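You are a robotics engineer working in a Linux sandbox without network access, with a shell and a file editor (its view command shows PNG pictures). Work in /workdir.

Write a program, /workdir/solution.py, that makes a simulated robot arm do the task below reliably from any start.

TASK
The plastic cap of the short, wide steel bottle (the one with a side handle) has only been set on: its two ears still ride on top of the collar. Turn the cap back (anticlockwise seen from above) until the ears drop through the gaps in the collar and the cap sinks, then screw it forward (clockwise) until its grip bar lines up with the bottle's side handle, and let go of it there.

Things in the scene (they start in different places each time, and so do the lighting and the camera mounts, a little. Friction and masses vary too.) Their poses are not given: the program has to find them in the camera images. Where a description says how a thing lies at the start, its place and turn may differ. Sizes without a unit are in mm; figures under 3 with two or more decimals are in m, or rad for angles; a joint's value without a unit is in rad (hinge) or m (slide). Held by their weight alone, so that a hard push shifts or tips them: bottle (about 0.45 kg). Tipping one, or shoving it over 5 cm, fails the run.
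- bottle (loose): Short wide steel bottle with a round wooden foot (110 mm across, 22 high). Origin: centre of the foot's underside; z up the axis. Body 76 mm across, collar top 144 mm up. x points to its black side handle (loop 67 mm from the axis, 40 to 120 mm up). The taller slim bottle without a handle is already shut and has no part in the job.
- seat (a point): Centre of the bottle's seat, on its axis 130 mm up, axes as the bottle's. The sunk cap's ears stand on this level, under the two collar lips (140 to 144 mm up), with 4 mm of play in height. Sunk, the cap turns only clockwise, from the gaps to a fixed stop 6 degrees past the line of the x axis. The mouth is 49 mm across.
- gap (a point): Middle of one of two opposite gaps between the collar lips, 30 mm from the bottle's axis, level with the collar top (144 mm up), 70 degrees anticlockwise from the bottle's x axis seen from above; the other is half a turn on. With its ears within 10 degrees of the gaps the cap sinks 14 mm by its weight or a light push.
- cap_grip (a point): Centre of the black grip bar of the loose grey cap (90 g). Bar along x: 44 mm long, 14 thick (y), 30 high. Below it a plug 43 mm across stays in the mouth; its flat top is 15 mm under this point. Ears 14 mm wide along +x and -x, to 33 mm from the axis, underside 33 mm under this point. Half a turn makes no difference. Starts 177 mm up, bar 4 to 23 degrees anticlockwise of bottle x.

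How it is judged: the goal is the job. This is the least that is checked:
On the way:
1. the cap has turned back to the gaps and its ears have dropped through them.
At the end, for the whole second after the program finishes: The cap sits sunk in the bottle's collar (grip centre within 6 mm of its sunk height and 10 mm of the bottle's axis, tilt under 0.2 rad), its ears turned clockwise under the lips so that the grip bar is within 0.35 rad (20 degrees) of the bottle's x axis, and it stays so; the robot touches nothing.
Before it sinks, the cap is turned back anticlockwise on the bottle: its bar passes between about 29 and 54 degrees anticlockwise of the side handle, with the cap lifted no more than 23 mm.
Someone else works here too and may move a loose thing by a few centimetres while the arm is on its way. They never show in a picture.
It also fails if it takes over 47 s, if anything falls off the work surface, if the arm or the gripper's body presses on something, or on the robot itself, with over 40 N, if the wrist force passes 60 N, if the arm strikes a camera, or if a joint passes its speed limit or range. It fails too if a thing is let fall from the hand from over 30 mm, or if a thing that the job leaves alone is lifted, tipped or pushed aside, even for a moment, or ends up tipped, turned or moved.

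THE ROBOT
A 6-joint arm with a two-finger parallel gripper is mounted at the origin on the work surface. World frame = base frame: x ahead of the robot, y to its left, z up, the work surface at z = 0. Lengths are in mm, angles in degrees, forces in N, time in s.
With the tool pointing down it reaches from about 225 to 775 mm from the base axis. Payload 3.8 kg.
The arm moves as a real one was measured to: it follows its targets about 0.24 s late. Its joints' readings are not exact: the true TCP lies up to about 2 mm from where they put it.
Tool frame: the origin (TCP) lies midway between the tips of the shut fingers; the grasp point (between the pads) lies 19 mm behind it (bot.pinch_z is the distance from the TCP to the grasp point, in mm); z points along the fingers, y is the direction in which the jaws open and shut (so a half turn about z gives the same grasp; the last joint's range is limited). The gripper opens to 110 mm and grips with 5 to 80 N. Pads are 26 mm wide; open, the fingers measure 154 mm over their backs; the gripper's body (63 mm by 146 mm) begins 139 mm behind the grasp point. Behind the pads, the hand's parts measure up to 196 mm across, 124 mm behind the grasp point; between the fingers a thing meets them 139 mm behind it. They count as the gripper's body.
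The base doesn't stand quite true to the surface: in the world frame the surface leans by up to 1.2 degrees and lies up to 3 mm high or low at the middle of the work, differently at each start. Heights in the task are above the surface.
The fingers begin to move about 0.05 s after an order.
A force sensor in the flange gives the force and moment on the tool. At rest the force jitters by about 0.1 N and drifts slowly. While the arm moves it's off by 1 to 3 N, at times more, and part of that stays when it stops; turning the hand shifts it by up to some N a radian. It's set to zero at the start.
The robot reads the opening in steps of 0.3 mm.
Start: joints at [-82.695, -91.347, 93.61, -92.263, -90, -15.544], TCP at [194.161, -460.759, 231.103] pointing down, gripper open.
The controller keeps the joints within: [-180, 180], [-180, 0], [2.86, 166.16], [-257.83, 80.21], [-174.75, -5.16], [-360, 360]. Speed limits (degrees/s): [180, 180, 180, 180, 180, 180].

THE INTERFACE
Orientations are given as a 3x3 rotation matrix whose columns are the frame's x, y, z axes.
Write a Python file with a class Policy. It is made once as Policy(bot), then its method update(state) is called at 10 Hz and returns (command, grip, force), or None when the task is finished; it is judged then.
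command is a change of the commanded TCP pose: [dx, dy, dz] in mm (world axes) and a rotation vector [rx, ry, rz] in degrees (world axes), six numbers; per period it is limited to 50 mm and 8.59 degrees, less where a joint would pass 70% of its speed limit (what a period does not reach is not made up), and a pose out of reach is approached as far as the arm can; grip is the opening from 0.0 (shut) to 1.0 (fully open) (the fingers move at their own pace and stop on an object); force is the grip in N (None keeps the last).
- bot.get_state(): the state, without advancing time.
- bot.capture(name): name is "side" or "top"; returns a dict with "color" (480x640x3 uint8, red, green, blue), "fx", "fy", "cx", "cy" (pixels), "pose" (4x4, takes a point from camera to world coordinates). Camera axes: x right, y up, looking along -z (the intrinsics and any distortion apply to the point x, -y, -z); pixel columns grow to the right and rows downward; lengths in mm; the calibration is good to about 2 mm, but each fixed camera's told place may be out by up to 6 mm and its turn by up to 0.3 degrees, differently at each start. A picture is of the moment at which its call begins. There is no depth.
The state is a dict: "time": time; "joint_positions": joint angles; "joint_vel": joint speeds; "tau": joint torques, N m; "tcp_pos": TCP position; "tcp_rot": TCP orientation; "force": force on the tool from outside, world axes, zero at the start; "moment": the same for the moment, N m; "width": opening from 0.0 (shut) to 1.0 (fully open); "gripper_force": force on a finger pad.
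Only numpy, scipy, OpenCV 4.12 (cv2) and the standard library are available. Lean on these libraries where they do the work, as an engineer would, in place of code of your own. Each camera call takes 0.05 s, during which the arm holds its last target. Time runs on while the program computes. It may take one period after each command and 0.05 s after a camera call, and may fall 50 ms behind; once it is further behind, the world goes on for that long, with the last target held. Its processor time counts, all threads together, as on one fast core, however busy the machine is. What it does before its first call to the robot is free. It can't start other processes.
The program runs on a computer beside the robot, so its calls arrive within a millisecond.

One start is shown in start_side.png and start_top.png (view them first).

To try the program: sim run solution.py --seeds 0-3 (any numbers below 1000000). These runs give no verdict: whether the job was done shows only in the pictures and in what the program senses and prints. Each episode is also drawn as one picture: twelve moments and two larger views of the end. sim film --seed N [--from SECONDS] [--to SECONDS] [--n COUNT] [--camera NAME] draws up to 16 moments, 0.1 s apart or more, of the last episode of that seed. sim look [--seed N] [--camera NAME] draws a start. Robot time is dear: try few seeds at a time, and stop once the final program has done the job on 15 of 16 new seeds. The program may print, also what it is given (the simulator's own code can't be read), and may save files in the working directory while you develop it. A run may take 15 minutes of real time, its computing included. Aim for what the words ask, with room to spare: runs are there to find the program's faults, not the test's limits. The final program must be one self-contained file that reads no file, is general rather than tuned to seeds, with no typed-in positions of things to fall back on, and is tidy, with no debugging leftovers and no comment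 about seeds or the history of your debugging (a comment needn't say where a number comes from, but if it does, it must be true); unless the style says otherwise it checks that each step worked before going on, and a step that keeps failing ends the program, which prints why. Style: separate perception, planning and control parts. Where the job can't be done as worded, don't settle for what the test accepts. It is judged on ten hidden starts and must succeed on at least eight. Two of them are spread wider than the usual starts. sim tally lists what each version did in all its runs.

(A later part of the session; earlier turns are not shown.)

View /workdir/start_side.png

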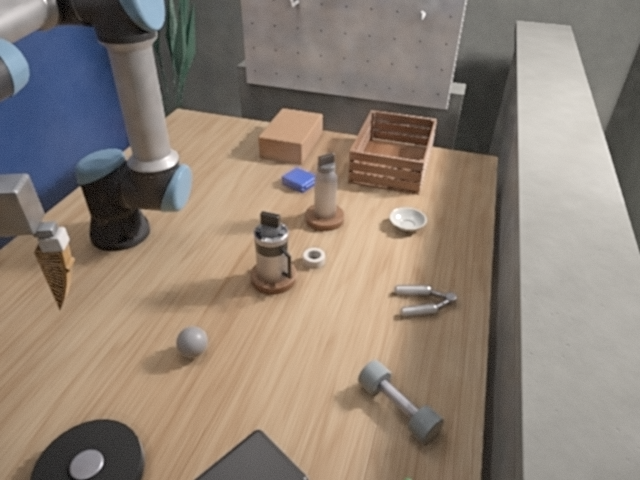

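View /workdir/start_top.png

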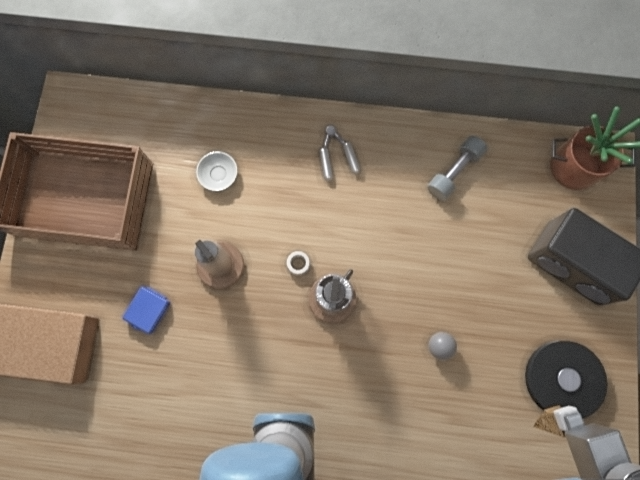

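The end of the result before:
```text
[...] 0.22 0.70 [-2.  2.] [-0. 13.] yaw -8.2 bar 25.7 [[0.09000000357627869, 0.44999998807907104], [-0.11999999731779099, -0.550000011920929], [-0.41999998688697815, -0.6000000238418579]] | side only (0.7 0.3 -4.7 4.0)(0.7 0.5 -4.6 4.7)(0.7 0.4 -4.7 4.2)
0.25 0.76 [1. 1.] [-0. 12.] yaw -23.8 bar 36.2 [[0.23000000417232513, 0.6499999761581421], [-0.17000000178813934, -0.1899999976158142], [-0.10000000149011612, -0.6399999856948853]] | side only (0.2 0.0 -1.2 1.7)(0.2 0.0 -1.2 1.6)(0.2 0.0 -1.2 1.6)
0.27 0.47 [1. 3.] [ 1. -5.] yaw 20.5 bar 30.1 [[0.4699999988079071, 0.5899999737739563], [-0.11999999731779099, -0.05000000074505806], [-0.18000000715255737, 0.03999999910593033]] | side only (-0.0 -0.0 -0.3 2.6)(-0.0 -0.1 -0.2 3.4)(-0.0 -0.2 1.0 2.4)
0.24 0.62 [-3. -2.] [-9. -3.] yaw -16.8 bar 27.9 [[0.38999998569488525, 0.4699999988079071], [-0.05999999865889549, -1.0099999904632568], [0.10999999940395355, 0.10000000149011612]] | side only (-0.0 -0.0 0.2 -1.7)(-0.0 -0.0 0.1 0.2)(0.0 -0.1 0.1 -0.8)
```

```bash
cd /workdir; cp dev/p1.py dev/exp1.py; cat >> dev/exp1.py <<'E'

import pickle
class Policy:
    def __init__(s,bot):
        s.bot=bot;s.gen=None;s.log=[];s.tag='';s.open=110.;s.f=5.;s.shots=[]
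    def update(s,st):
        s.st=st
        if s.gen is None:
            s.pos=np.array(st['tcp_pos']);s.yaw=bearing(st['tcp_rot'][:,0]);s.gen=s.run()
        s.log.append((s.tag,st,s.pos.copy(),s.yaw,s.open))
        r=next(s.gen,None)
        if r is None: pickle.dump((s.log,s.shots),open('/workdir/dev/exp_%s.pk'%s.key,'wb'))
        return r
    def step(s,pos=None,yaw=None):
        pos=s.pos if pos is None else np.array(pos,float);yaw=s.yaw if yaw is None else yaw
        c=[*(pos-s.pos),0,0,yaw-s.yaw];s.pos,s.yaw=pos,yaw
        return c,s.open/110,s.f
    def wait(s,n):
        for _ in range(n): yield s.step()
    def move(s,pos,yaw,v=300,w=70,settle=6):
        p0,y0=s.pos,s.yaw;pos=np.array(pos,float)
        n=int(max(np.linalg.norm(pos-p0)/v,abs(yaw-y0)/w)*15)+2
        for i in range(1,n+1):
            u=i/n;u=u*u*(3-2*u)
            yield s.step(p0+(pos-p0)*u,y0+(yaw-y0)*u)
        yield from s.wait(settle)
    def look(s,g):
        sh=s.bot.capture('side');s.shots.append((s.tag,sh,s.bot.capture('top')));v=View(sh)
        sk=[Sketch(v,best_place_near(v,g,60))];fit_turns(sk,np.arange(-35,36,5),[0]);print(s.tag,s.st['time'],sk[0].bottle,sk[0].likeness());return sk[0].bottle
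    def feel(s,full=False):
        f0=s.st['force'];ax=s.st['tcp_rot'][:,1];hit=None
        while s.open>68:
            s.open-=2;yield s.step()
            f=(s.st['force']-f0)@ax
            if abs(f)>.7 and not full: hit=(s.st['width']*110,f);break
        yield from s.wait(3)
        s.open=110;yield from s.wait(3)
        print(s.tag,hit)
        return -ax*np.sign(hit[1])*-(hit[0]/2-38)*-1 if hit else ax*0
    def run(s):
        a,b=s.bot.capture('top'),s.bot.capture('side');s.key='%d'%(b['pose'][0,3]*1000)
        top,side=View(a),View(b);c=likely_places(top,side,1)[0]
        sk=[Sketch(top,best_place_near(top,c,6)),Sketch(side,best_place_near(side,c,32))]
        fit_turns(sk,np.arange(-180,180,7.5),np.arange(-90,90,10))
        T,S=sk[0].bottle,sk[1].bottle;print(T,S)
        yaw=s.yaw+wrap(T.yaw-45-s.yaw,180)
        s.tag='go';yield from s.move([T.x,T.y,290],yaw)
        S1=s.look(S)
        s.tag='hover';yield from s.move([T.x,T.y,215],yaw,150)
        S2=s.look(S1)
        p=T.origin+S2.origin-S.origin
        yield from s.move([p[0],p[1],215],yaw,150,settle=2)
        s.tag='down';yield from s.move([p[0],p[1],160],yaw,100)
        s.look(S2)
        yield from s.move([p[0],p[1],128],yaw,60,settle=8)
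        s.look(S2);yield from s.wait(1)
        s.tag='feel1';d=yield from s.feel()
        s.tag='turn';yaw+=90;yield from s.move(s.pos+d,yaw,50,55,8)
        s.tag='feel2';d=yield from s.feel()
        s.tag='ctr';yield from s.move(s.pos+d,yaw,50,settle=8)
        s.tag='feel3';yield from s.feel(True)
        s.tag='up';yaw+=T.bar-45;yield from s.move([*s.pos[:2],176],yaw,100,settle=2)
        s.open=28;yield from s.wait(12);f0=s.st['force'][2]
        s.tag='ztouch'
        while s.st['force'][2]-f0<4 and s.pos[2]>148: yield s.step(s.pos-[0,0,.8])
        yield from s.wait(6);z=s.st['tcp_pos'][2]
        s.tag='back';yield from s.move([*s.pos[:2],z+5],yaw,50)
        s.tag='grip';s.f=20;s.open=0;yield from s.wait(8)
        s.tag='lift';yield from s.move(s.pos+[0,0,1.5],yaw,50,settle=3)
        s.tag='back';yaw+=70-T.bar;yield from s.move(s.pos,yaw,50,40)
        s.tag='sink';f0=s.st['force'][2];z=s.pos[2]
        while s.st['force'][2]-f0<4 and s.pos[2]>z-20: yield s.step(s.pos-[0,0,1])
        yield from s.wait(6)
        s.tag='rise';yield from s.move([*s.pos[:2],z-13.5],yaw,50)
        s.tag='fwd';yaw-=66;yield from s.move(s.pos,yaw,50,45,2)
        s.tag='stop'
        for i in range(16): yield s.step(s.pos,s.yaw-1)
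        yield from s.wait(4)
        s.tag='rel';s.open=50;yield from s.wait(4)
        yield from s.move(s.pos+[0,0,80],s.yaw,150)
        s.look(replace(S2,bar=0,sunk=14))
E
cat > dev/show.py <<'E'
import pickle,sys,numpy as np
np.set_printoptions(precision=2,suppress=True,linewidth=200,floatmode='fixed',sign=' ')
log=pickle.load(open(sys.argv[1],'rb'))[0]
for tag,st,pos,yaw,op in log:
    if len(sys.argv)>2 and tag not in sys.argv[2:]: continue
    R=st['tcp_rot'];y=np.degrees(np.arctan2(R[1,0],R[0,0]))
    print('%5.2f %-6s z%6.1f'%(st['time'],tag,st['tcp_pos'][2]),st['tcp_pos']-pos,'%6.1f %5.1f'%(y,(y-yaw+180)%360-180),'o%5.1f w%5.1f g%5.2f'%(op,st['width']*110,st['gripper_force']),(st['force']@R)*[1,1,-1],np.round(st['moment']@R,3),'%.1f'%np.abs(st['joint_vel']).max())
E
sim run dev/exp1.py --seeds 3; python3 dev/show.py dev/exp_775926.pk | cut -c1-130 | head -230
```

```text
seed 3: ran (43.37 s, 1.37 s of it while the program computed)
  peaks (forces smoothed over 0.04 s; joint_speed as a share of its limit): {'wrist_N': 28.87, 'joint_speed': 0.28}
  printed:
    Bottle(x=np.float64(439.9321550713979), y=np.float64(-109.6351734101242), z=0.0, yaw=np.float64(4.10699703979175), bar=np.float64(29.038072827096517), sunk=0.0) Bottle(x=np.float64(448.2471866572558), y=np.float64(-112.25083224273604), z=0.0, yaw=np.float64(4.10699703979175), bar=np.float64(29.038072827096517), sunk=0.0)
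    go 3.5417 Bottle(x=np.float64(448.0888452270944), y=np.float64(-112.27416408648956), z=0.0, yaw=np.float64(4.085813541715252), bar=np.float64(34.75788040659146), sunk=0.0) 0.38044685
    hover 5.35 Bottle(x=np.float64(448.0858425764501), y=np.float64(-112.24465269485559), z=0.0, yaw=np.float64(4.025341392782374), bar=np.float64(34.8303323508487), sunk=0.0) 0.38001233
    down 7.65 Bottle(x=np.float64(448.26790559710963), y=np.float64(-112.37410036659637), z=0.0, yaw=np.float64(3.817312448352703), bar=np.float64(33.76358317802968), sunk=0.0) 0.39843547
    down 9.7 Bottle(x=np.float64(448.273359544854), y=np.float64(-112.24732962010175), z=0.0, yaw=np.float64(3.617721746147085), bar=np.float64(33.462045491051505), sunk=0.0) 0.4242788
    feel1 (78.90932126696833, np.float64(0.8835734765333296))
    feel2 (76.79095022624435, np.float64(1.4164921904039955))
    feel3 None
    rel 41.825 Bottle(x=np.float64(448.8138672526961), y=np.float64(-117.01312268556364), z=0.0, yaw=np.float64(-3.1638793181228944), bar=np.float64(-8.119240889805509), sunk=14) 0.41241282
seed 3 drawn, picture: /workdir/pics/film_15_3.png
1 run
 0.00        z 231.1 [ 0.00  0.00  0.00]  112.8   0.0 o110.0 w109.9 g 0.00 [ 0.00  0.00 -0.00] [ 0.00 -0.01 -0.01] 0.1
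 0.74 go     z 231.1 [-1.30 -1.87 -0.32]  112.9  -0.1 o110.0 w109.9 g 0.00 [-0.06 -0.17 -0.18] [ 0.02 -0.02  0.01] 0.2
 0.84 go     z 231.2 [-4.70 -6.70 -1.15]  112.9  -0.5 o110.0 w109.9 g 0.00 [ 0.19 -0.36 -0.71] [ 0.05 -0.05  0.00] 1.4
 0.94 go     z 231.6 [ -9.10 -12.98  -2.23]  113.1  -1.0 o110.0 w109.9 g 0.00 [-0.65 -0.94 -0.82] [ 0.07 -0.04  0.01] 3.8
 1.04 go     z 232.5 [-13.68 -19.62  -3.33]  113.5  -1.5 o110.0 w109.9 g 0.00 [ 0.04 -0.75 -1.48] [ 0.09 -0.06 -0.00] 6.8
 1.14 go     z 233.8 [-18.02 -25.97  -4.39]  114.1  -1.9 o110.0 w109.9 g 0.00 [-0.29 -0.60 -1.35] [ 0.08 -0.06  0.01] 10.0
 1.24 go     z 235.7 [-21.91 -31.80  -5.29]  114.9  -2.4 o110.0 w109.9 g 0.00 [-0.03 -0.27  0.93] [ 0.09 -0.03 -0.00] 13.3
 1.34 go     z 238.0 [-25.29 -36.96  -6.10]  115.9  -2.8 o110.0 w109.9 g 0.00 [-0.91 -0.63  0.84] [ 0.08 -0.04  0.01] 16.6
 1.44 go     z 240.7 [-28.11 -41.38  -6.78]  117.1  -3.1 o110.0 w109.9 g 0.00 [-0.75  0.47  0.33] [ 0.07 -0.04 -0.01] 19.9
 1.54 go     z 243.7 [-30.39 -45.04  -7.35]  118.4  -3.3 o110.0 w109.9 g 0.00 [-2.22 -2.06 -1.93] [ 0.05 -0.03  0.02] 23.2
 1.64 go     z 247.0 [-32.13 -47.93  -7.81]  119.9  -3.6 o110.0 w109.9 g 0.00 [ 0.35 -1.45 -0.13] [ 0.04 -0.01 -0.00] 26.4
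 1.74 go     z 250.5 [-33.34 -50.07  -8.11]  121.4  -3.7 o110.0 w109.9 g 0.00 [-2.49 -0.27  0.73] [ 0.04 -0.01 -0.01] 29.3
 1.84 go     z 254.1 [-34.06 -51.37  -8.37]  123.0  -3.8 o110.0 w109.9 g 0.00 [-2.70 -1.77 -0.25] [ 0.04 -0.03  0.01] 31.8
 1.94 go     z 257.8 [-34.27 -51.91  -8.47]  124.7  -3.8 o110.0 w109.9 g 0.00 [-2.78 -0.81 -0.64] [ 0.01 -0.00  0.01] 33.9
 2.04 go     z 261.6 [-33.99 -51.66  -8.44]  126.4  -3.8 o110.0 w109.9 g 0.00 [ 0.82 -2.45  0.20] [-0.01 -0.01 -0.01] 35.3
 2.14 go     z 265.3 [-33.23 -50.60  -8.27]  128.1  -3.7 o110.0 w109.9 g 0.00 [ 0.82 -1.70  0.25] [-0.00  0.01 -0.01] 36.0
 2.24 go     z 269.0 [-31.98 -48.74  -7.96]  129.7  -3.6 o110.0 w109.9 g 0.00 [-0.16  0.12  0.42] [-0.02  0.00 -0.00] 35.8
 2.34 go     z 272.5 [-30.22 -46.08  -7.56]  131.3  -3.4 o110.0 w109.9 g 0.00 [ 0.41  0.74 -1.21] [-0.03  0.00 -0.00] 34.6
 2.44 go     z 275.9 [-27.95 -42.58  -6.93]  132.8  -3.1 o110.0 w109.9 g 0.00 [-0.09 -1.44  0.54] [-0.03  0.01 -0.00] 32.7
 2.54 go     z 279.1 [-25.16 -38.25  -6.20]  134.2  -2.8 o110.0 w109.9 g 0.00 [ 0.75 -1.30  0.39] [-0.06  0.01 -0.01] 29.9
 2.64 go     z 281.9 [-21.82 -33.11  -5.34]  135.5  -2.4 o110.0 w109.9 g 0.00 [ 0.15  2.35 -2.52] [-0.06  0.02 -0.01] 26.5
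 2.74 go     z 284.4 [-17.93 -27.15  -4.37]  136.6  -2.0 o110.0 w109.9 g 0.00 [ 0.64  0.79 -0.12] [-0.08  0.02  0.00] 22.4
 2.84 go     z 286.4 [-13.48 -20.38  -3.28]  137.5  -1.5 o110.0 w109.9 g 0.00 [ 0.13  0.63  0.20] [-0.09  0.01  0.00] 17.9
 2.94 go     z 287.9 [ -8.45 -12.82  -2.05]  138.2  -0.9 o110.0 w109.9 g 0.00 [ 1.08 -0.47 -1.36] [-0.11  0.02 -0.01] 12.7
 3.04 go     z 289.0 [-4.25 -6.48 -1.01]  138.6  -0.5 o110.0 w109.9 g 0.00 [ 0.74 -0.80 -0.39] [-0.08  0.03 -0.01] 7.6
 3.14 go     z 289.5 [-1.95 -2.99 -0.47]  138.9  -0.2 o110.0 w109.9 g 0.00 [ 1.05 -0.60 -0.40] [-0.05  0.01 -0.00] 3.8
 3.24 go     z 289.8 [-0.87 -1.33 -0.21]  139.0  -0.1 o110.0 w109.9 g 0.00 [ 0.40 -0.80 -0.61] [-0.02  0.01 -0.02] 1.7
 3.34 go     z 289.9 [-0.38 -0.58 -0.09]  139.1  -0.0 o110.0 w109.9 g 0.00 [ 0.85 -1.25 -0.95] [-0.00  0.01 -0.01] 0.7
 3.44 go     z 290.0 [-0.16 -0.25 -0.04]  139.1  -0.0 o110.0 w109.9 g 0.00 [ 1.00 -1.18 -0.46] [ 0.00  0.01 -0.01] 0.3
 3.54 go     z 290.0 [-0.07 -0.11 -0.02]  139.1  -0.0 o110.0 w109.9 g 0.00 [ 1.10 -0.66 -0.48] [ 0.01  0.01 -0.01] 0.1
 3.95 hover  z 289.9 [ 0.01 -0.01  2.51]  139.1   0.0 o110.0 w109.9 g 0.00 [ 0.84 -0.65 -0.50] [ 0.00  0.01 -0.01] 0.6
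 4.05 hover  z 289.0 [ 0.05 -0.03  8.45]  139.1  -0.0 o110.0 w109.9 g 0.00 [ 1.03 -1.01  0.11] [ 0.01  0.01 -0.01] 3.0
 4.15 hover  z 285.8 [ 0.09 -0.05 15.22]  139.1   0.0 o110.0 w109.9 g 0.00 [ 0.39 -0.39 -0.37] [ 0.00  0.01 -0.01] 7.2
 4.25 hover  z 279.7 [ 0.15 -0.09 20.99]  139.1   0.0 o110.0 w109.9 g 0.00 [ 0.39 -0.41  0.12] [ 0.01  0.01 -0.01] 11.7
 4.35 hover  z 271.0 [ 0.20 -0.12 24.74]  139.1   0.0 o110.0 w109.9 g 0.00 [ 0.39 -1.20 -0.46] [ 0.00  0.02 -0.01] 15.0
 4.45 hover  z 260.5 [ 0.25 -0.15 26.05]  139.1   0.0 o110.0 w109.9 g 0.00 [ 1.44 -0.91  0.68] [ 0.01  0.03 -0.01] 16.7
 4.55 hover  z 249.2 [ 0.26 -0.15 24.70]  139.1   0.0 o110.0 w109.9 g 0.00 [ 1.49  0.49 -0.02] [ 0.01  0.02 -0.01] 16.8
 4.65 hover  z 238.2 [ 0.23 -0.13 20.62]  139.1   0.0 o110.0 w109.9 g 0.00 [ 1.13 -0.21 -0.34] [ 0.01  0.01 -0.00] 15.0
 4.75 hover  z 228.8 [ 0.15 -0.09 13.78]  139.1   0.0 o110.0 w109.9 g 0.00 [ 0.54 -0.06 -1.07] [ 0.01  0.01 -0.01] 12.0
 4.85 hover  z 222.1 [ 0.05 -0.03  7.06]  139.1   0.0 o110.0 w109.9 g 0.00 [ 1.50  0.00 -1.82] [ 0.01  0.01 -0.01] 7.6
 4.95 hover  z 218.3 [ 0.01 -0.01  3.29]  139.1   0.0 o110.0 w109.9 g 0.00 [ 1.55 -0.96 -0.88] [ 0.01  0.01 -0.01] 3.9
 5.05 hover  z 216.5 [-0.00  0.00  1.47]  139.1   0.0 o110.0 w109.9 g 0.00 [ 0.39 -0.31 -0.90] [-0.00  0.00 -0.01] 1.9
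 5.15 hover  z 215.6 [-0.00  0.01  0.64]  139.1   0.0 o110.0 w109.9 g 0.00 [ 0.50 -0.19 -0.59] [ 0.00 -0.00 -0.02] 0.8
 5.25 hover  z 215.3 [-0.00  0.00  0.28]  139.1   0.0 o110.0 w109.9 g 0.00 [ 0.78 -0.15 -0.66] [ 0.00  0.01  0.01] 0.4
 5.35 hover  z 215.1 [-0.00  0.00  0.12]  139.1   0.0 o110.0 w109.9 g 0.00 [ 0.73  0.19 -0.70] [-0.01  0.00 -0.01] 0.2
 5.75 hover  z 215.0 [ 0.08 -0.01  0.01]  139.1  -0.0 o110.0 w109.9 g 0.00 [ 0.68  0.09 -0.49] [ 0.01  0.01  0.01] 0.1
 5.85 hover  z 215.0 [ 0.13 -0.01  0.01]  139.1   0.0 o110.0 w109.9 g 0.00 [ 0.69  0.13 -0.76] [-0.01 -0.00 -0.01] 0.0
 5.95 hover  z 215.0 [ 0.08 -0.01 -0.00]  139.1  -0.0 o110.0 w109.9 g 0.00 [ 0.60  0.02 -0.59] [-0.00  0.00 -0.00] 0.1
 6.05 hover  z 215.0 [ 0.04 -0.01  0.00]  139.1  -0.0 o110.0 w109.9 g 0.00 [ 0.71 -0.02 -0.48] [-0.00  0.00  0.00] 0.1
 6.15 down   z 215.0 [ 0.03 -0.01  1.50]  139.1   0.0 o110.0 w109.9 g 0.00 [ 0.85  0.08 -0.54] [-0.01  0.01  0.00] 0.4
 6.25 down   z 214.4 [ 0.04 -0.02  5.11]  139.1  -0.0 o110.0 w109.9 g 0.00 [ 0.91 -0.33  0.20] [ 0.01  0.01  0.01] 1.8
 6.35 down   z 212.5 [ 0.06 -0.04  9.34]  139.1   0.0 o110.0 w109.9 g 0.00 [ 1.51  0.18 -0.57] [ 0.01  0.02  0.01] 4.3
 6.45 down   z 208.7 [ 0.08 -0.04 13.08]  139.1   0.0 o110.0 w109.9 g 0.00 [ 0.60 -0.55  0.15] [-0.00 -0.00 -0.00] 6.8
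 6.55 down   z 203.3 [ 0.11 -0.06 15.81]  139.1   0.0 o110.0 w109.9 g 0.00 [ 1.35 -0.49 -0.31] [ 0.01  0.01 -0.00] 9.2
 6.65 down   z 196.6 [ 0.12 -0.07 17.24]  139.1   0.0 o110.0 w109.9 g 0.00 [ 1.31  0.43 -0.39] [ 0.01  0.02 -0.02] 10.7
 6.75 down   z 189.1 [ 0.13 -0.07 17.26]  139.1   0.0 o110.0 w109.9 g 0.00 [ 0.67  0.75  0.19] [-0.01  0.00 -0.01] 11.4
 6.85 down   z 181.5 [ 0.12 -0.07 15.82]  139.1   0.0 o110.0 w109.9 g 0.00 [ 1.14 -0.57 -1.09] [ 0.01  0.01 -0.01] 11.2
 6.95 down   z 174.4 [ 0.09 -0.05 12.91]  139.1   0.0 o110.0 w109.9 g 0.00 [ 1.14 -0.31 -1.00] [ 0.01  0.01 -0.01] 9.9
 7.05 down   z 168.5 [ 0.04 -0.02  8.51]  139.1   0.0 o110.0 w109.9 g 0.00 [ 0.34 -0.05 -0.51] [ 0.00  0.01 -0.01] 7.8
 7.15 down   z 164.3 [-0.00  0.01  4.34]  139.1   0.0 o110.0 w109.9 g 0.00 [ 0.33  0.27 -1.57] [-0.00 -0.01  0.00] 4.8
 7.25 down   z 162.0 [-0.02  0.01  2.02]  139.1  -0.0 o110.0 w109.9 g 0.00 [ 0.38 -0.19 -0.61] [ 0.00  0.01 -0.01] 2.5
 7.35 down   z 160.9 [-0.01  0.01  0.90]  139.1   0.0 o110.0 w109.9 g 0.00 [ 1.06 -0.76 -0.62] [ 0.01  0.01 -0.00] 1.2
 7.45 down   z 160.4 [-0.01  0.01  0.39]  139.1   0.0 o110.0 w109.9 g 0.00 [ 1.15 -0.60 -0.47] [ 0.01  0.02 -0.00] 0.4
 7.55 down   z 160.2 [-0.00  0.01  0.17]  139.1   0.0 o110.0 w109.9 g 0.00 [ 0.82 -0.54 -0.81] [ 0.01  0.00  0.01] 0.3
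 7.65 down   z 160.1 [-0.01  0.01  0.07]  139.1   0.0 o110.0 w109.9 g 0.00 [ 0.65 -0.68 -0.44] [ 0.00  0.01 -0.00] 0.1
 8.00 down   z 160.0 [ 0.00  0.00  0.88]  139.1   0.0 o110.0 w109.9 g 0.00 [ 0.90 -0.52 -0.33] [ 0.00  0.01 -0.00] 0.2
 8.10 down   z 159.7 [ 0.02 -0.01  2.98]  139.1   0.0 o110.0 w109.9 g 0.00 [ 0.67 -0.52 -0.33] [ 0.00  0.02 -0.02] 1.1
 8.20 down   z 158.5 [ 0.04 -0.02  5.44]  139.1   0.0 o110.0 w109.9 g 0.00 [ 0.78 -1.03 -0.52] [-0.00  0.00 -0.00] 2.6
 8.30 down   z 156.4 [ 0.05 -0.03  7.62]  139.1   0.0 o110.0 w109.9 g 0.00 [ 1.19 -0.59  0.57] [-0.00  0.02 -0.01] 4.1
 8.40 down   z 153.2 [ 0.04 -0.02  9.18]  139.1   0.0 o110.0 w109.9 g 0.00 [ 0.24 -1.42  0.15] [ 0.01 -0.01 -0.01] 5.6
 8.50 down   z 149.3 [ 0.05 -0.03 10.02]  139.1   0.0 o110.0 w109.9 g 0.00 [ 0.77 -0.46 -0.23] [ 0.01  0.01  0.01] 6.4
 8.60 down   z 145.0 [ 0.05 -0.03 10.04]  139.1   0.0 o110.0 w109.9 g 0.00 [ 0.79  0.05 -0.14] [ 0.01 -0.00 -0.01] 6.9
 8.70 down   z 140.5 [ 0.04 -0.02  9.20]  139.1   0.0 o110.0 w109.9 g 0.00 [ 0.98 -0.25 -0.23] [ 0.01  0.01 -0.01] 6.7
 8.80 down   z 136.4 [ 0.02 -0.01  7.51]  139.1   0.0 o110.0 w109.9 g 0.00 [ 1.22 -0.55 -0.39] [-0.00  0.01 -0.01] 5.9
 8.90 down   z 133.0 [ 0.04 -0.02  5.00]  139.1   0.0 o110.0 w109.9 g 0.00 [ 0.60 -0.59 -0.85] [-0.00  0.01 -0.01] 4.7
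 9.00 down   z 130.5 [-0.02  0.01  2.53]  139.1   0.0 o110.0 w109.9 g 0.00 [ 0.04 -0.18 -0.71] [-0.01  0.00 -0.01] 2.9
 9.10 down   z 129.2 [-0.02  0.01  1.17]  139.1  -0.0 o110.0 w109.9 g 0.00 [ 0.76  0.06 -0.51] [-0.00  0.01  0.01] 1.5
 9.20 down   z 128.5 [-0.01  0.01  0.52]  139.1   0.0 o110.0 w109.9 g 0.00 [ 0.94 -0.63 -0.58] [ 0.01  0.01  0.00] 0.7
 9.30 down   z 128.2 [-0.01  0.01  0.23]  139.1   0.0 o110.0 w109.9 g 0.00 [ 1.20 -0.64 -0.00] [ 0.02  0.01  0.00] 0.3
 9.40 down   z 128.1 [-0.01  0.01  0.10]  139.1   0.0 o110.0 w109.9 g 0.00 [ 1.12 -0.77 -0.26] [ 0.01  0.02 -0.00] 0.2
 9.50 down   z 128.0 [ 0.00  0.00  0.04]  139.1   0.0 o110.0 w109.9 g 0.00 [ 0.98 -0.73 -0.21] [ 0.01  0.01 -0.03] 0.1
 9.60 down   z 128.0 [ 0.00  0.00  0.02]  139.1   0.0 o110.0 w109.9 g 0.00 [ 1.15 -0.82 -0.18] [ 0.01  0.01 -0.01] 0.0
 9.70 down   z 128.0 [-0.00  0.00  0.01]  139.1   0.0 o110.0 w109.9 g 0.00 [ 1.32 -0.88 -0.30] [ 0.01  0.00 -0.02] 0.1
10.03 down   z 128.0 [-0.00  0.01 -0.00]  139.1   0.0 o110.0 w109.9 g 0.00 [ 0.98 -0.69 -0.24] [-0.00  0.01  0.00] 0.1
10.12 feel1  z 128.0 [-0.00  0.01 -0.00]  139.1   0.0 o108.0 w108.6 g 0.00 [ 1.00 -0.52 -0.26] [ 0.01  0.02  0.00] 0.1
10.22 feel1  z 128.0 [-0.00  0.01 -0.00]  139.1   0.0 o106.0 w106.7 g 0.00 [ 1.05 -0.38 -0.11] [ 0.01  0.00 -0.01] 0.0
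10.32 feel1  z 128.0 [-0.00  0.01 -0.00]  139.1   0.0 o104.0 w104.9 g 0.00 [ 1.33 -0.63 -0.31] [ 0.01  0.01 -0.01] 0.1
10.43 feel1  z 128.0 [-0.00  0.01 -0.00]  139.1   0.0 o102.0 w102.7 g 0.00 [ 0.99 -0.74 -0.23] [ 0.01  0.00 -0.01] 0.1
10.53 feel1  z 128.0 [ 0.00  0.00  0.00]  139.1   0.0 o100.0 w100.9 g 0.00 [ 1.22 -0.55 -0.36] [ 0.00  0.01  0.00] 0.1
10.62 feel1  z 128.0 [ 0.00  0.00 -0.00]  139.1   0.0 o 98.0 w 98.8 g 0.00 [ 1.13 -0.52 -0.51] [ 0.01  0.01 -0.00] 0.1
10.72 feel1  z 128.0 [ 0.00  0.00 -0.00]  139.1   0.0 o 96.0 w 96.9 g 0.00 [ 1.00 -0.56 -0.51] [ 0.00  0.03  0.00] 0.1
10.82 feel1  z 128.0 [-0.00  0.01 -0.00]  139.1   0.0 o 94.0 w 94.8 g 0.00 [ 1.07 -0.74 -0.19] [ 0.01  0.03 -0.01] 0.1
10.93 feel1  z 128.0 [ 0.00  0.00 -0.00]  139.1   0.0 o 92.0 w 92.7 g 0.00 [ 1.22 -0.62 -0.29] [-0.01  0.03 -0.00] 0.1
11.03 feel1  z 128.0 [-0.00  0.01 -0.00]  139.1   0.0 o 90.0 w 90.8 g 0.00 [ 1.12 -0.58 -0.32] [ 0.00  0.02 -0.01] 0.1
11.12 feel1  z 128.0 [ 0.00  0.00 -0.00]  139.1   0.0 o 88.0 w 88.7 g 0.00 [ 1.13 -0.48 -0.26] [ 0.01 -0.01 -0.01] 0.1
11.22 feel1  z 128.0 [-0.00  0.01 -0.00]  139.1   0.0 o 86.0 w 86.9 g 0.00 [ 1.23 -0.54 -0.28] [ 0.02  0.01 -0.01] 0.1
11.32 feel1  z 128.0 [ 0.00  0.00 -0.00]  139.1   0.0 o 84.0 w 84.7 g 0.00 [ 1.11 -0.69 -0.47] [ 0.00  0.01 -0.01] 0.1
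11.43 feel1  z 128.0 [-0.00  0.01 -0.00]  139.1   0.0 o 82.0 w 82.9 g 0.00 [ 1.20 -0.65 -0.41] [ 0.00  0.03 -0.01] 0.1
11.53 feel1  z 128.0 [ 0.01  0.01 -0.00]  139.1   0.0 o 80.0 w 80.8 g 0.26 [ 1.07 -0.05 -0.37] [-0.17  0.01 -0.01] 0.2
11.62 feel1  z 128.0 [ 0.09  0.12  0.01]  139.1   0.0 o 78.0 w 78.9 g 0.33 [ 1.32  0.20 -0.55] [-0.21  0.02 -0.02] 0.3
11.72 feel1  z 128.0 [ 0.08  0.12  0.00]  139.1   0.0 o 78.0 w 78.1 g 0.53 [ 1.13  0.41 -0.25] [-0.34  0.02 -0.01] 0.1
11.82 feel1  z 128.0 [ 0.08  0.12  0.00]  139.1   0.0 o 78.0 w 78.1 g 0.60 [ 1.13  0.57 -0.49] [-0.39  0.01 -0.00] 0.0
11.93 feel1  z 128.0 [ 0.08  0.13  0.00]  139.1   0.0 o 78.0 w 78.1 g 0.60 [ 1.12  0.58 -0.53] [-0.40  0.02 -0.01] 0.1
12.03 feel1  z 128.0 [ 0.02  0.04  0.00]  139.1   0.0 o110.0 w 87.1 g 0.00 [ 1.27 -0.84 -0.43] [ 0.03  0.02 -0.03] 0.2
12.12 feel1  z 128.0 [ 0.00  0.00 -0.00]  139.1   0.0 o110.0 w107.0 g 0.00 [ 1.39 -0.79 -0.44] [ 0.01  0.02 -0.00] 0.0
12.22 feel1  z 128.0 [-0.00  0.01 -0.00]  139.1   0.0 o110.0 w109.6 g 0.00 [ 1.36 -0.61 -0.36] [ 0.01  0.01 -0.01] 0.1
12.32 turn   z 128.0 [ 0.00  0.01 -0.00]  139.1  -0.4 o110.0 w109.9 g 0.00 [ 1.07 -0.59 -0.52] [ 0.01  0.02 -0.00] 0.6
12.43 turn   z 128.0 [ 0.01  0.02 -0.00]  139.3  -1.3 o110.0 w109.9 g 0.00 [ 0.93 -0.87 -0.35] [ 0.00  0.02 -0.01] 3.1
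12.53 turn   z 128.0 [ 0.03  0.04 -0.00]  139.8  -2.6 o110.0 w109.9 g 0.00 [ 1.30 -0.61 -0.21] [ 0.01  0.02  0.01] 7.8
12.62 turn   z 128.0 [ 0.04  0.05  0.00]  140.9  -4.0 o110.0 w109.9 g 0.00 [ 0.62 -0.76 -0.73] [ 0.00  0.01 -0.01] 13.5
12.72 turn   z 128.0 [ 0.06  0.06  0.00]  142.5  -5.3 o110.0 w109.9 g 0.00 [ 1.08  0.19 -0.21] [ 0.01  0.01 -0.00] 19.4
12.82 turn   z 128.0 [ 0.07  0.08  0.01]  144.7  -6.5 o110.0 w109.9 g 0.00 [ 1.16 -0.46 -0.61] [ 0.01  0.02 -0.01] 25.0
12.93 turn   z 128.0 [ 0.08  0.09  0.00]  147.5  -7.6 o110.0 w109.9 g 0.00 [ 0.54  0.18 -1.23] [ 0.00  0.01 -0.00] 30.2
13.03 turn   z 128.0 [ 0.09  0.11 -0.00]  150.8  -8.6 o110.0 w109.9 g 0.00 [ 0.91  0.17  0.18] [-0.01  0.02 -0.01] 35.1
13.12 turn   z 128.0 [ 0.10  0.12  0.00]  154.5  -9.5 o110.0 w109.9 g 0.00 [ 1.58 -1.26  0.30] [ 0.02  0.03 -0.01] 39.1
13.22 turn   z 128.0 [ 0.11  0.13  0.00]  158.6 -10.2 o110.0 w109.9 g 0.00 [ 2.23 -0.83 -0.18] [ 0.01  0.01  0.00] 42.7
13.32 turn   z 128.0 [ 0.11  0.13 -0.00]  163.1 -10.7 o110.0 w109.9 g 0.00 [ 2.00 -0.43  0.38] [ 0.01  0.02 -0.01] 45.5
13.43 turn   z 128.0 [ 0.12  0.14  0.01]  167.8 -11.2 o110.0 w109.9 g 0.00 [ 2.34 -0.84  0.72] [ 0.01  0.03  0.01] 47.9
13.53 turn   z 128.0 [ 0.12  0.14  0.00]  172.6 -11.5 o110.0 w109.9 g 0.00 [ 1.81 -0.50 -1.83] [-0.01  0.01 -0.00] 49.6
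13.62 turn   z 128.0 [ 0.12  0.14  0.00]  177.7 -11.6 o110.0 w109.9 g 0.00 [ 2.08 -0.78 -0.91] [-0.01  0.01  0.01] 50.7
13.72 turn   z 128.0 [ 0.12  0.15  0.00] -177.2 -11.6 o110.0 w109.9 g 0.00 [ 3.13 -0.08 -1.25] [-0.00  0.03 -0.01] 51.0
13.82 turn   z 128.0 [ 0.12  0.14  0.00] -172.1 -11.5 o110.0 w109.9 g 0.00 [ 1.97 -0.90 -0.03] [-0.02  0.02 -0.02] 51.0
13.93 turn   z 128.0 [ 0.12  0.14  0.00] -167.0 -11.2 o110.0 w109.9 g 0.00 [ 2.42  0.78 -0.62] [-0.00  0.03 -0.00] 50.2
14.03 turn   z 128.0 [ 0.12  0.13  0.00] -162.0 -10.8 o110.0 w109.9 g 0.00 [ 4.07  2.00 -0.09] [-0.02  0.03 -0.00] 48.8
14.12 turn   z 128.0 [ 0.11  0.13 -0.00] -157.2 -10.3 o110.0 w109.9 g 0.00 [ 3.94  1.97 -0.33] [-0.01  0.03  0.00] 46.8
14.22 turn   z 128.0 [ 0.10  0.12  0.00] -152.7  -9.6 o110.0 w109.9 g 0.00 [ 3.21  0.22 -0.43] [-0.02  0.03 -0.00] 44.2
14.32 turn   z 128.0 [ 0.09  0.11  0.00] -148.4  -8.8 o110.0 w109.9 g 0.00 [ 2.67  1.28 -0.35] [-0.02  0.04  0.01] 41.0
14.43 turn   z 128.0 [ 0.09  0.09  0.00] -144.4  -7.8 o110.0 w109.9 g 0.00 [ 2.74  1.02 -0.03] [-0.02  0.04 -0.00] 37.2
14.53 turn   z 128.0 [ 0.07  0.08  0.00] -140.9  -6.7 o110.0 w109.9 g 0.00 [ 2.58  2.06 -0.52] [-0.02  0.04  0.00] 32.8
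14.62 turn   z 128.0 [ 0.06  0.07 -0.00] -137.9  -5.5 o110.0 w109.9 g 0.00 [ 3.21  1.29 -0.75] [-0.01  0.03 -0.00] 27.7
14.72 turn   z 128.0 [ 0.04  0.05  0.00] -135.4  -4.1 o110.0 w109.9 g 0.00 [ 3.41  2.23  0.05] [-0.02  0.05  0.01] 22.1
14.82 turn   z 128.0 [ 0.03  0.03 -0.00] -133.5  -2.6 o110.0 w109.9 g 0.00 [ 3.23  1.64 -0.22] [-0.02  0.02  0.02] 15.8
14.93 turn   z 128.0 [ 0.02  0.02  0.00] -132.2  -1.3 o110.0 w109.9 g 0.00 [ 3.45  1.92 -0.53] [-0.01  0.04  0.01] 9.5
15.03 turn   z 128.0 [ 0.01  0.01  0.00] -131.5  -0.6 o110.0 w109.9 g 0.00 [ 3.70  2.01 -0.86] [-0.02  0.04  0.02] 4.8
15.12 turn   z 128.0 [-0.00  0.01  0.00] -131.2  -0.3 o110.0 w109.9 g 0.00 [ 3.43  1.53 -0.50] [-0.03  0.03  0.00] 2.2
15.22 turn   z 128.0 [-0.00  0.01  0.00] -131.0  -0.1 o110.0 w109.9 g 0.00 [ 3.31  1.84 -0.21] [-0.03  0.04  0.00] 1.1
15.32 turn   z 128.0 [ 0.00  0.00  0.00] -130.9  -0.1 o110.0 w109.9 g 0.00 [ 3.20  1.90 -0.13] [-0.03  0.03  0.00] 0.5
15.43 turn   z 128.0 [ 0.00  0.00  0.00] -130.9  -0.0 o110.0 w109.9 g 0.00 [ 3.00  1.75 -0.28] [-0.03  0.05  0.00] 0.1
15.53 turn   z 128.0 [-0.00 -0.00  0.00] -130.9  -0.0 o110.0 w109.9 g 0.00 [ 3.11  1.66 -0.35] [-0.02  0.04  0.02] 0.1
15.62 turn   z 128.0 [ 0.00  0.00  0.00] -130.9  -0.0 o110.0 w109.9 g 0.00 [ 3.09  1.56 -0.23] [-0.02  0.04  0.00] 0.1
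15.72 feel2  z 128.0 [-0.00 -0.00  0.00] -130.9  -0.0 o108.0 w108.6 g 0.00 [ 3.23  1.66 -0.47] [-0.03  0.03  0.00] 0.1
15.82 feel2  z 128.0 [ 0.00  0.00  0.00] -130.9  -0.0 o106.0 w106.7 g 0.00 [ 3.18  1.41 -0.26] [-0.02  0.03  0.00] 0.1
15.93 feel2  z 128.0 [-0.00 -0.00  0.00] -130.9  -0.0 o104.0 w104.9 g 0.00 [ 3.07  1.60 -0.35] [-0.02  0.04  0.01] 0.0
16.02 feel2  z 128.0 [-0.00 -0.00  0.00] -130.9  -0.0 o102.0 w102.7 g 0.00 [ 3.38  1.70 -0.41] [-0.03  0.04  0.01] 0.0
16.12 feel2  z 128.0 [-0.00 -0.00  0.00] -130.9  -0.0 o100.0 w100.9 g 0.00 [ 3.03  1.38 -0.32] [-0.03  0.04  0.00] 0.1
16.23 feel2  z 128.0 [-0.00 -0.00  0.00] -130.9   0.0 o 98.0 w 98.8 g 0.00 [ 3.16  1.69 -0.39] [-0.02  0.04  0.01] 0.1
16.32 feel2  z 128.0 [-0.00 -0.00  0.00] -130.9  -0.0 o 96.0 w 96.9 g 0.00 [ 3.24  1.85 -0.29] [-0.03  0.04  0.01] 0.1
16.43 feel2  z 128.0 [-0.00 -0.00  0.00] -130.9  -0.0 o 94.0 w 94.8 g 0.00 [ 3.29  1.61 -0.48] [-0.03  0.05  0.01] 0.0
16.52 feel2  z 128.0 [-0.00 -0.00  0.00] -130.9   0.0 o 92.0 w 92.7 g 0.00 [ 3.09  1.56 -0.36] [-0.02  0.04 -0.00] 0.1
16.62 feel2  z 128.0 [ 0.00  0.00  0.00] -130.9  -0.0 o 90.0 w 90.8 g 0.00 [ 3.21  1.48 -0.27] [-0.03  0.04  0.01] 0.1
16.73 feel2  z 128.0 [ 0.00  0.00  0.00] -130.9  -0.0 o 88.0 w 88.7 g 0.00 [ 3.15  1.62 -0.25] [-0.02  0.04 -0.00] 0.1
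16.82 feel2  z 128.0 [-0.00 -0.00  0.00] -130.9  -0.0 o 86.0 w 86.9 g 0.00 [ 3.17  1.53 -0.33] [-0.02  0.03  0.01] 0.1
16.93 feel2  z 128.0 [-0.00 -0.00  0.00] -130.9  -0.0 o 84.0 w 84.7 g 0.00 [ 3.06  1.72 -0.40] [-0.03  0.04  0.01] 0.0
17.02 feel2  z 128.0 [-0.00 -0.00  0.00] -130.9   0.0 o 82.0 w 82.9 g 0.00 [ 3.06  1.43 -0.43] [-0.03  0.03  0.02] 0.1
17.12 feel2  z 128.0 [-0.00 -0.00  0.00] -130.9  -0.0 o 80.0 w 80.8 g 0.00 [ 3.38  1.43 -0.30] [-0.03  0.03  0.02] 0.1
17.23 feel2  z 128.0 [ 0.00  0.00  0.00] -130.9   0.0 o 78.0 w 78.9 g 0.00 [ 3.16  1.67 -0.28] [-0.02  0.03 -0.01] 0.1
17.32 feel2  z 128.0 [-0.09  0.08 -0.05] -130.9   0.0 o 76.0 w 76.8 g 0.72 [ 3.18  2.98 -0.21] [-0.55  0.03 -0.00] 0.3
17.43 feel2  z 127.9 [-0.12  0.12 -0.07] -130.9   0.0 o 76.0 w 76.0 g 0.73 [ 3.31  3.44  0.15] [-0.54  0.05 -0.00] 0.1
17.52 feel2  z 127.9 [-0.11  0.11 -0.06] -130.9   0.0 o 76.0 w 76.0 g 0.62 [ 3.05  3.11 -0.29] [-0.44  0.03  0.01] 0.0
17.62 feel2  z 127.9 [-0.12  0.12 -0.07] -130.9   0.0 o 76.0 w 76.0 g 0.63 [ 3.33  3.11 -0.15] [-0.46  0.05  0.00] 0.1
17.73 feel2  z 128.0 [-0.03  0.04 -0.02] -130.9   0.0 o110.0 w 85.0 g 0.00 [ 2.82  1.61 -0.03] [-0.01  0.04  0.01] 0.2
17.82 feel2  z 128.0 [-0.00 -0.00  0.00] -130.9  -0.0 o110.0 w106.4 g 0.00 [ 2.87  2.02 -0.54] [-0.02  0.03  0.00] 0.0
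17.93 feel2  z 128.0 [ 0.00  0.00  0.00] -130.9  -0.0 o110.0 w109.6 g 0.00 [ 2.66  1.90 -0.13] [-0.03  0.04 -0.01] 0.1
18.02 ctr    z 128.0 [-0.14  0.13  0.00] -130.9   0.0 o110.0 w109.9 g 0.00 [ 2.87  1.82 -0.22] [-0.04  0.03  0.00] 0.0
18.12 ctr    z 128.0 [-0.24  0.22 -0.00] -130.9   0.0 o110.0 w109.9 g 0.00 [ 3.05  1.94 -0.22] [-0.02  0.03  0.01] 0.1
18.23 ctr    z 128.0 [-0.15  0.13  0.00] -130.9   0.0 o110.0 w109.9 g 0.00 [ 2.77  1.43  0.06] [-0.02  0.04  0.01] 0.1
18.32 ctr    z 128.0 [-0.07  0.07  0.00] -130.9   0.0 o110.0 w109.9 g 0.00 [ 2.78  1.49  0.04] [-0.02  0.03  0.01] 0.1
18.43 ctr    z 128.0 [-0.03  0.03 -0.00] -130.9   0.0 o110.0 w109.9 g 0.00 [ 3.03  1.40 -0.08] [-0.01  0.04  0.01] 0.1
18.52 ctr    z 128.0 [-0.02  0.01  0.00] -130.9  -0.0 o110.0 w109.9 g 0.00 [ 2.79  1.42 -0.01] [-0.01  0.02  0.01] 0.1
18.62 ctr    z 128.0 [-0.01  0.01 -0.00] -130.9   0.0 o110.0 w109.9 g 0.00 [ 2.89  1.32 -0.18] [-0.01  0.03  0.01] 0.1
18.73 ctr    z 128.0 [-0.00  0.01 -0.00] -130.9   0.0 o110.0 w109.9 g 0.00 [ 2.72  1.20 -0.19] [-0.02  0.03  0.00] 0.1
18.82 ctr    z 128.0 [-0.00  0.00 -0.00] -130.9  -0.0 o110.0 w109.9 g 0.00 [ 2.88  1.32 -0.27] [-0.02  0.03  0.01] 0.1
18.93 ctr    z 128.0 [ 0.00  0.00  0.00] -130.9   0.0 o110.0 w109.9 g 0.00 [ 2.82  1.48 -0.16] [-0.01  0.03  0.01] 0.1
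19.02 feel3  z 128.0 [ 0.00  0.00  0.00] -130.9   0.0 o108.0 w108.6 g 0.00 [ 2.81  1.08 -0.06] [-0.02  0.04  0.00] 0.1
19.12 feel3  z 128.0 [ 0.00  0.00  0.00] -130.9   0.0 o106.0 w106.7 g 0.00 [ 2.84  1.53 -0.14] [-0.01  0.03  0.00] 0.0
19.23 feel3  z 128.0 [ 0.00  0.00  0.00] -130.9   0.0 o104.0 w104.9 g 0.00 [ 3.03  1.42 -0.35] [-0.03  0.03  0.01] 0.1
19.32 feel3  z 128.0 [-0.00  0.00 -0.00] -130.9  -0.0 o102.0 w102.7 g 0.00 [ 2.90  1.30 -0.18] [-0.02  0.03  0.01] 0.1
19.43 feel3  z 128.0 [ 0.00 -0.00  0.00] -130.9  -0.0 o100.0 w100.9 g 0.00 [ 2.99  1.41 -0.03] [-0.02  0.02  0.00] 0.1
19.52 feel3  z 128.0 [ 0.00  0.00  0.00] -130.9   0.0 o 98.0 w 98.8 g 0.00 [ 2.95  1.27 -0.25] [-0.02  0.05  0.01] 0.0
19.62 feel3  z 128.0 [ 0.00  0.00  0.00] -130.9   0.0 o 96.0 w 96.9 g 0.00 [ 2.91  1.29 -0.27] [-0.01  0.04  0.01] 0.0
19.73 feel3  z 128.0 [ 0.00 -0.00  0.00] -130.9  -0.0 o 94.0 w 94.8 g 0.00 [ 2.83  1.39 -0.20] [-0.01  0.04  0.01] 0.1
19.82 feel3  z 128.0 [ 0.00 -0.00  0.00] -130.9  -0.0 o 92.0 w 92.7 g 0.00 [ 2.84  1.27 -0.20] [-0.00  0.04 -0.00] 0.1
19.93 feel3  z 128.0 [ 0.00  0.00  0.00] -130.9   0.0 o 90.0 w 90.8 g 0.00 [ 2.83  1.35  0.02] [-0.02  0.04  0.01] 0.0
20.02 feel3  z 128.0 [ 0.00  0.00  0.00] -130.9   0.0 o 88.0 w 88.7 g 0.00 [ 2.77  1.36 -0.08] [-0.02  0.05  0.01] 0.1
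20.12 feel3  z 128.0 [ 0.00 -0.00  0.00] -130.9  -0.0 o 86.0 w 86.9 g 0.00 [ 2.85  1.35 -0.25] [-0.01  0.03 -0.01] 0.0
20.23 feel3  z 128.0 [ 0.00 -0.00  0.00] -130.9  -0.0 o 84.0 w 84.7 g 0.00 [ 2.74  1.39 -0.09] [-0.02  0.04  0.00] 0.1
20.32 feel3  z 128.0 [ 0.00 -0.00  0.00] -130.9  -0.0 o 82.0 w 82.9 g 0.00 [ 2.84  1.23  0.01] [-0.02  0.03  0.01] 0.0
20.43 feel3  z 128.0 [ 0.00 -0.00  0.00] -130.9  -0.0 o 80.0 w 80.8 g 0.00 [ 2.91  1.51 -0.16] [-0.01  0.04  0.02] 0.0
20.52 feel3  z 128.0 [ 0.00  0.00  0.00] -130.9   0.0 o 78.0 w 78.9 g 0.00 [ 2.76  1.54 -0.04] [-0.01  0.03 -0.00] 0.1
20.62 feel3  z 128.0 [-0.06  0.06 -0.03] -130.9   0.0 o 76.0 w 76.8 g 0.74 [ 3.04  2.86 -0.36] [-0.54  0.03 -0.01] 0.5
20.73 feel3  z 127.9 [-0.10  0.11 -0.07] -130.9   0.0 o 74.0 w 74.9 g 1.79 [ 3.20  2.28  0.30] [-0.18  0.04  0.00] 0.3
20.82 feel3  z 127.9 [-0.10  0.10 -0.06] -130.9   0.0 o 72.0 w 73.9 g 5.00 [ 2.95  2.80 -0.07] [-0.40  0.03  0.00] 0.1
20.93 feel3  z 127.9 [-0.10  0.09 -0.05] -130.9   0.0 o 70.0 w 73.9 g 5.00 [ 2.86  2.47  0.08] [-0.40  0.05  0.00] 0.1
21.02 feel3  z 127.9 [-0.09  0.10 -0.05] -130.9   0.0 o 68.0 w 73.9 g 5.00 [ 2.93  2.86  0.01] [-0.38  0.04 -0.00] 0.0
21.12 feel3  z 127.9 [-0.09  0.10 -0.05] -130.9   0.0 o 68.0 w 73.9 g 5.00 [ 2.99  2.65 -0.02] [-0.39  0.04 -0.01] 0.1
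21.23 feel3  z 127.9 [-0.09  0.10 -0.06] -130.9   0.0 o 68.0 w 73.9 g 5.00 [ 2.97  2.90  0.28] [-0.40  0.04  0.01] 0.1
21.32 feel3  z 127.9 [-0.09  0.10 -0.06] -130.9   0.0 o 68.0 w 73.9 g 5.00 [ 2.99  2.54  0.19] [-0.40  0.04  0.00] 0.1
21.43 feel3  z 128.0 [-0.03  0.04 -0.02] -130.9   0.0 o110.0 w 83.1 g 0.00 [ 3.01  1.41 -0.11] [-0.01  0.03  0.00] 0.2
21.52 feel3  z 128.0 [ 0.00  0.00  0.00] -130.9   0.0 o110.0 w105.9 g 0.00 [ 3.01  1.40 -0.42] [-0.02  0.04  0.01] 0.1
21.62 feel3  z 128.0 [ 0.00 -0.00  0.00] -130.9  -0.0 o110.0 w109.6 g 0.00 [ 3.05  1.67 -0.15] [-0.02  0.04  0.01] 0.0
21.73 up     z 128.0 [-0.01  0.00 -1.61] -130.9   0.5 o110.0 w109.9 g 0.00 [ 2.83  1.45  0.11] [-0.02  0.04  0.01] 0.6
21.82 up     z 128.6 [-0.04  0.03 -5.41] -131.1   1.8 o110.0 w109.9 g 0.00 [ 3.28  1.57 -0.16] [-0.04  0.04 -0.00] 4.3
21.93 up     z 130.7 [-0.05  0.03 -9.76] -131.8   3.2 o110.0 w109.9 g 0.00 [ 2.86  2.23 -0.75] [-0.03  0.04  0.01] 9.9
22.02 up     z 134.6 [ -0.03   0.02 -13.44] -133.1   4.4 o110.0 w109.9 g 0.00 [ 2.95  1.73 -1.61] [-0.02  0.02  0.00] 15.9
22.12 up     z 140.1 [  0.01  -0.01 -15.85] -135.0   5.2 o110.0 w109.9 g 0.00 [ 3.68  0.64 -1.36] [-0.01  0.05  0.02] 20.6
22.23 up     z 146.9 [  0.07  -0.04 -16.68] -137.2   5.5 o110.0 w109.9 g 0.00 [ 3.31  1.28 -1.22] [-0.02  0.03 -0.00] 23.3
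22.32 up     z 154.1 [  0.11  -0.06 -15.83] -139.6   5.3 o110.0 w109.9 g 0.00 [ 3.32  3.03 -0.20] [-0.02  0.02  0.02] 23.8
22.43 up     z 161.1 [  0.13  -0.08 -13.22] -141.9   4.4 o110.0 w109.9 g 0.00 [ 3.08  1.26  0.23] [-0.03  0.03  0.01] 21.8
22.52 up     z 167.2 [ 0.14 -0.08 -8.84] -143.9   3.0 o110.0 w109.9 g 0.00 [ 2.82  0.44  0.38] [-0.02  0.03  0.01] 17.3
22.62 up     z 171.5 [ 0.12 -0.07 -4.53] -145.3   1.5 o110.0 w109.9 g 0.00 [ 2.79  1.14 -0.29] [-0.02  0.02  0.00] 11.0
22.73 up     z 173.9 [ 0.08 -0.05 -2.09] -146.1   0.7 o110.0 w109.9 g 0.00 [ 2.52  1.01 -0.15] [-0.01  0.03  0.01] 5.6
22.82 up     z 175.1 [ 0.04 -0.02 -0.93] -146.5   0.3 o 28.0 w100.9 g 0.00 [ 3.06  1.38 -0.53] [-0.02  0.03  0.01] 2.6
22.93 up     z 175.6 [ 0.02 -0.01 -0.41] -146.7   0.1 o 28.0 w 64.9 g 0.00 [ 2.53  1.11 -0.18] [-0.02  0.02  0.00] 1.2
23.02 up     z 175.8 [ 0.03 -0.01 -0.17] -146.8   0.1 o 28.0 w 33.9 g 0.00 [ 2.50  0.97 -0.68] [-0.02  0.02  0.01] 0.5
23.12 up     z 175.9 [ 0.01 -0.00 -0.07] -146.8   0.0 o 28.0 w 28.6 g 0.00 [ 2.52  0.96 -0.50] [-0.02  0.03  0.01] 0.3
23.23 up     z 176.0 [ 0.00  0.00 -0.03] -146.8   0.0 o 28.0 w 28.1 g 0.00 [ 2.26  1.04 -0.55] [-0.01  0.03  0.01] 0.1
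23.32 up     z 176.0 [-0.00  0.00 -0.02] -146.8   0.0 o 28.0 w 28.1 g 0.00 [ 2.36  1.00 -0.59] [-0.03  0.02  0.01] 0.1
23.43 up     z 176.0 [ 0.00  0.00 -0.01] -146.9   0.0 o 28.0 w 28.1 g 0.00 [ 2.43  1.00 -0.79] [-0.03  0.04  0.01] 0.1
23.52 up     z 176.0 [-0.00  0.00 -0.01] -146.9   0.0 o 28.0 w 28.1 g 0.00 [ 2.14  1.15 -0.86] [ 0.00  0.01  0.00] 0.0
23.62 up     z 176.0 [ 0.00  0.00  0.00] -146.9   0.0 o 28.0 w 28.1 g 0.00 [ 2.16  1.07 -0.76] [-0.02  0.04 -0.00] 0.1
23.73 up     z 176.0 [ 0.00  0.00 -0.00] -146.9   0.0 o 28.0 w 28.1 g 0.00 [ 2.39  1.07 -0.71] [-0.03  0.02  0.01] 0.1
23.82 up     z 176.0 [ 0.00  0.00 -0.00] -146.9   0.0 o 28.0 w 28.1 g 0.00 [ 2.37  1.00 -0.60] [-0.01  0.03 -0.01] 0.1
23.93 up     z 176.0 [ 0.00  0.00 -0.00] -146.9   0.0 o 28.0 w 28.1 g 0.00 [ 2.34  1.39 -0.68] [-0.01  0.02  0.01] 0.1
24.02 ztouch z 176.0 [ 0.00 -0.01  0.78] -146.9  -0.0 o 28.0 w 28.1 g 0.00 [ 2.09  1.19 -0.51] [-0.01  0.03  0.01] 0.3
24.12 ztouch z 175.7 [ 0.01 -0.00  1.32] -146.9   0.0 o 28.0 w 28.1 g 0.00 [ 2.26  1.39 -0.61] [-0.02  0.03 -0.01] 0.6
24.23 ztouch z 175.2 [ 0.01 -0.00  1.59] -146.9   0.0 o 28.0 w 28.1 g 0.00 [ 3.04  1.52 -0.65] [-0.01  0.03  0.01] 1.0
24.32 ztouch z 174.5 [ 0.00 -0.00  1.72] -146.9   0.0 o 28.0 w 28.1 g 0.00 [ 2.73  1.66 -0.54] [-0.02  0.03  0.00] 1.1
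24.43 ztouch z 173.8 [ 0.00  0.00  1.77] -146.9   0.0 o 28.0 w 28.1 g 0.00 [ 3.06  1.61 -0.26] [-0.04  0.03 -0.01] 1.1
24.52 ztouch z 173.0 [-0.00  0.00  1.79] -146.9   0.0 o 28.0 w 28.1 g 0.00 [ 2.95  1.11 -0.28] [-0.01  0.03  0.02] 1.3
24.62 ztouch z 172.2 [ 0.00  0.00  1.80] -146.9   0.0 o 28.0 w 28.1 g 0.00 [ 2.82  1.17 -0.40] [-0.01  0.03  0.00] 1.1
```

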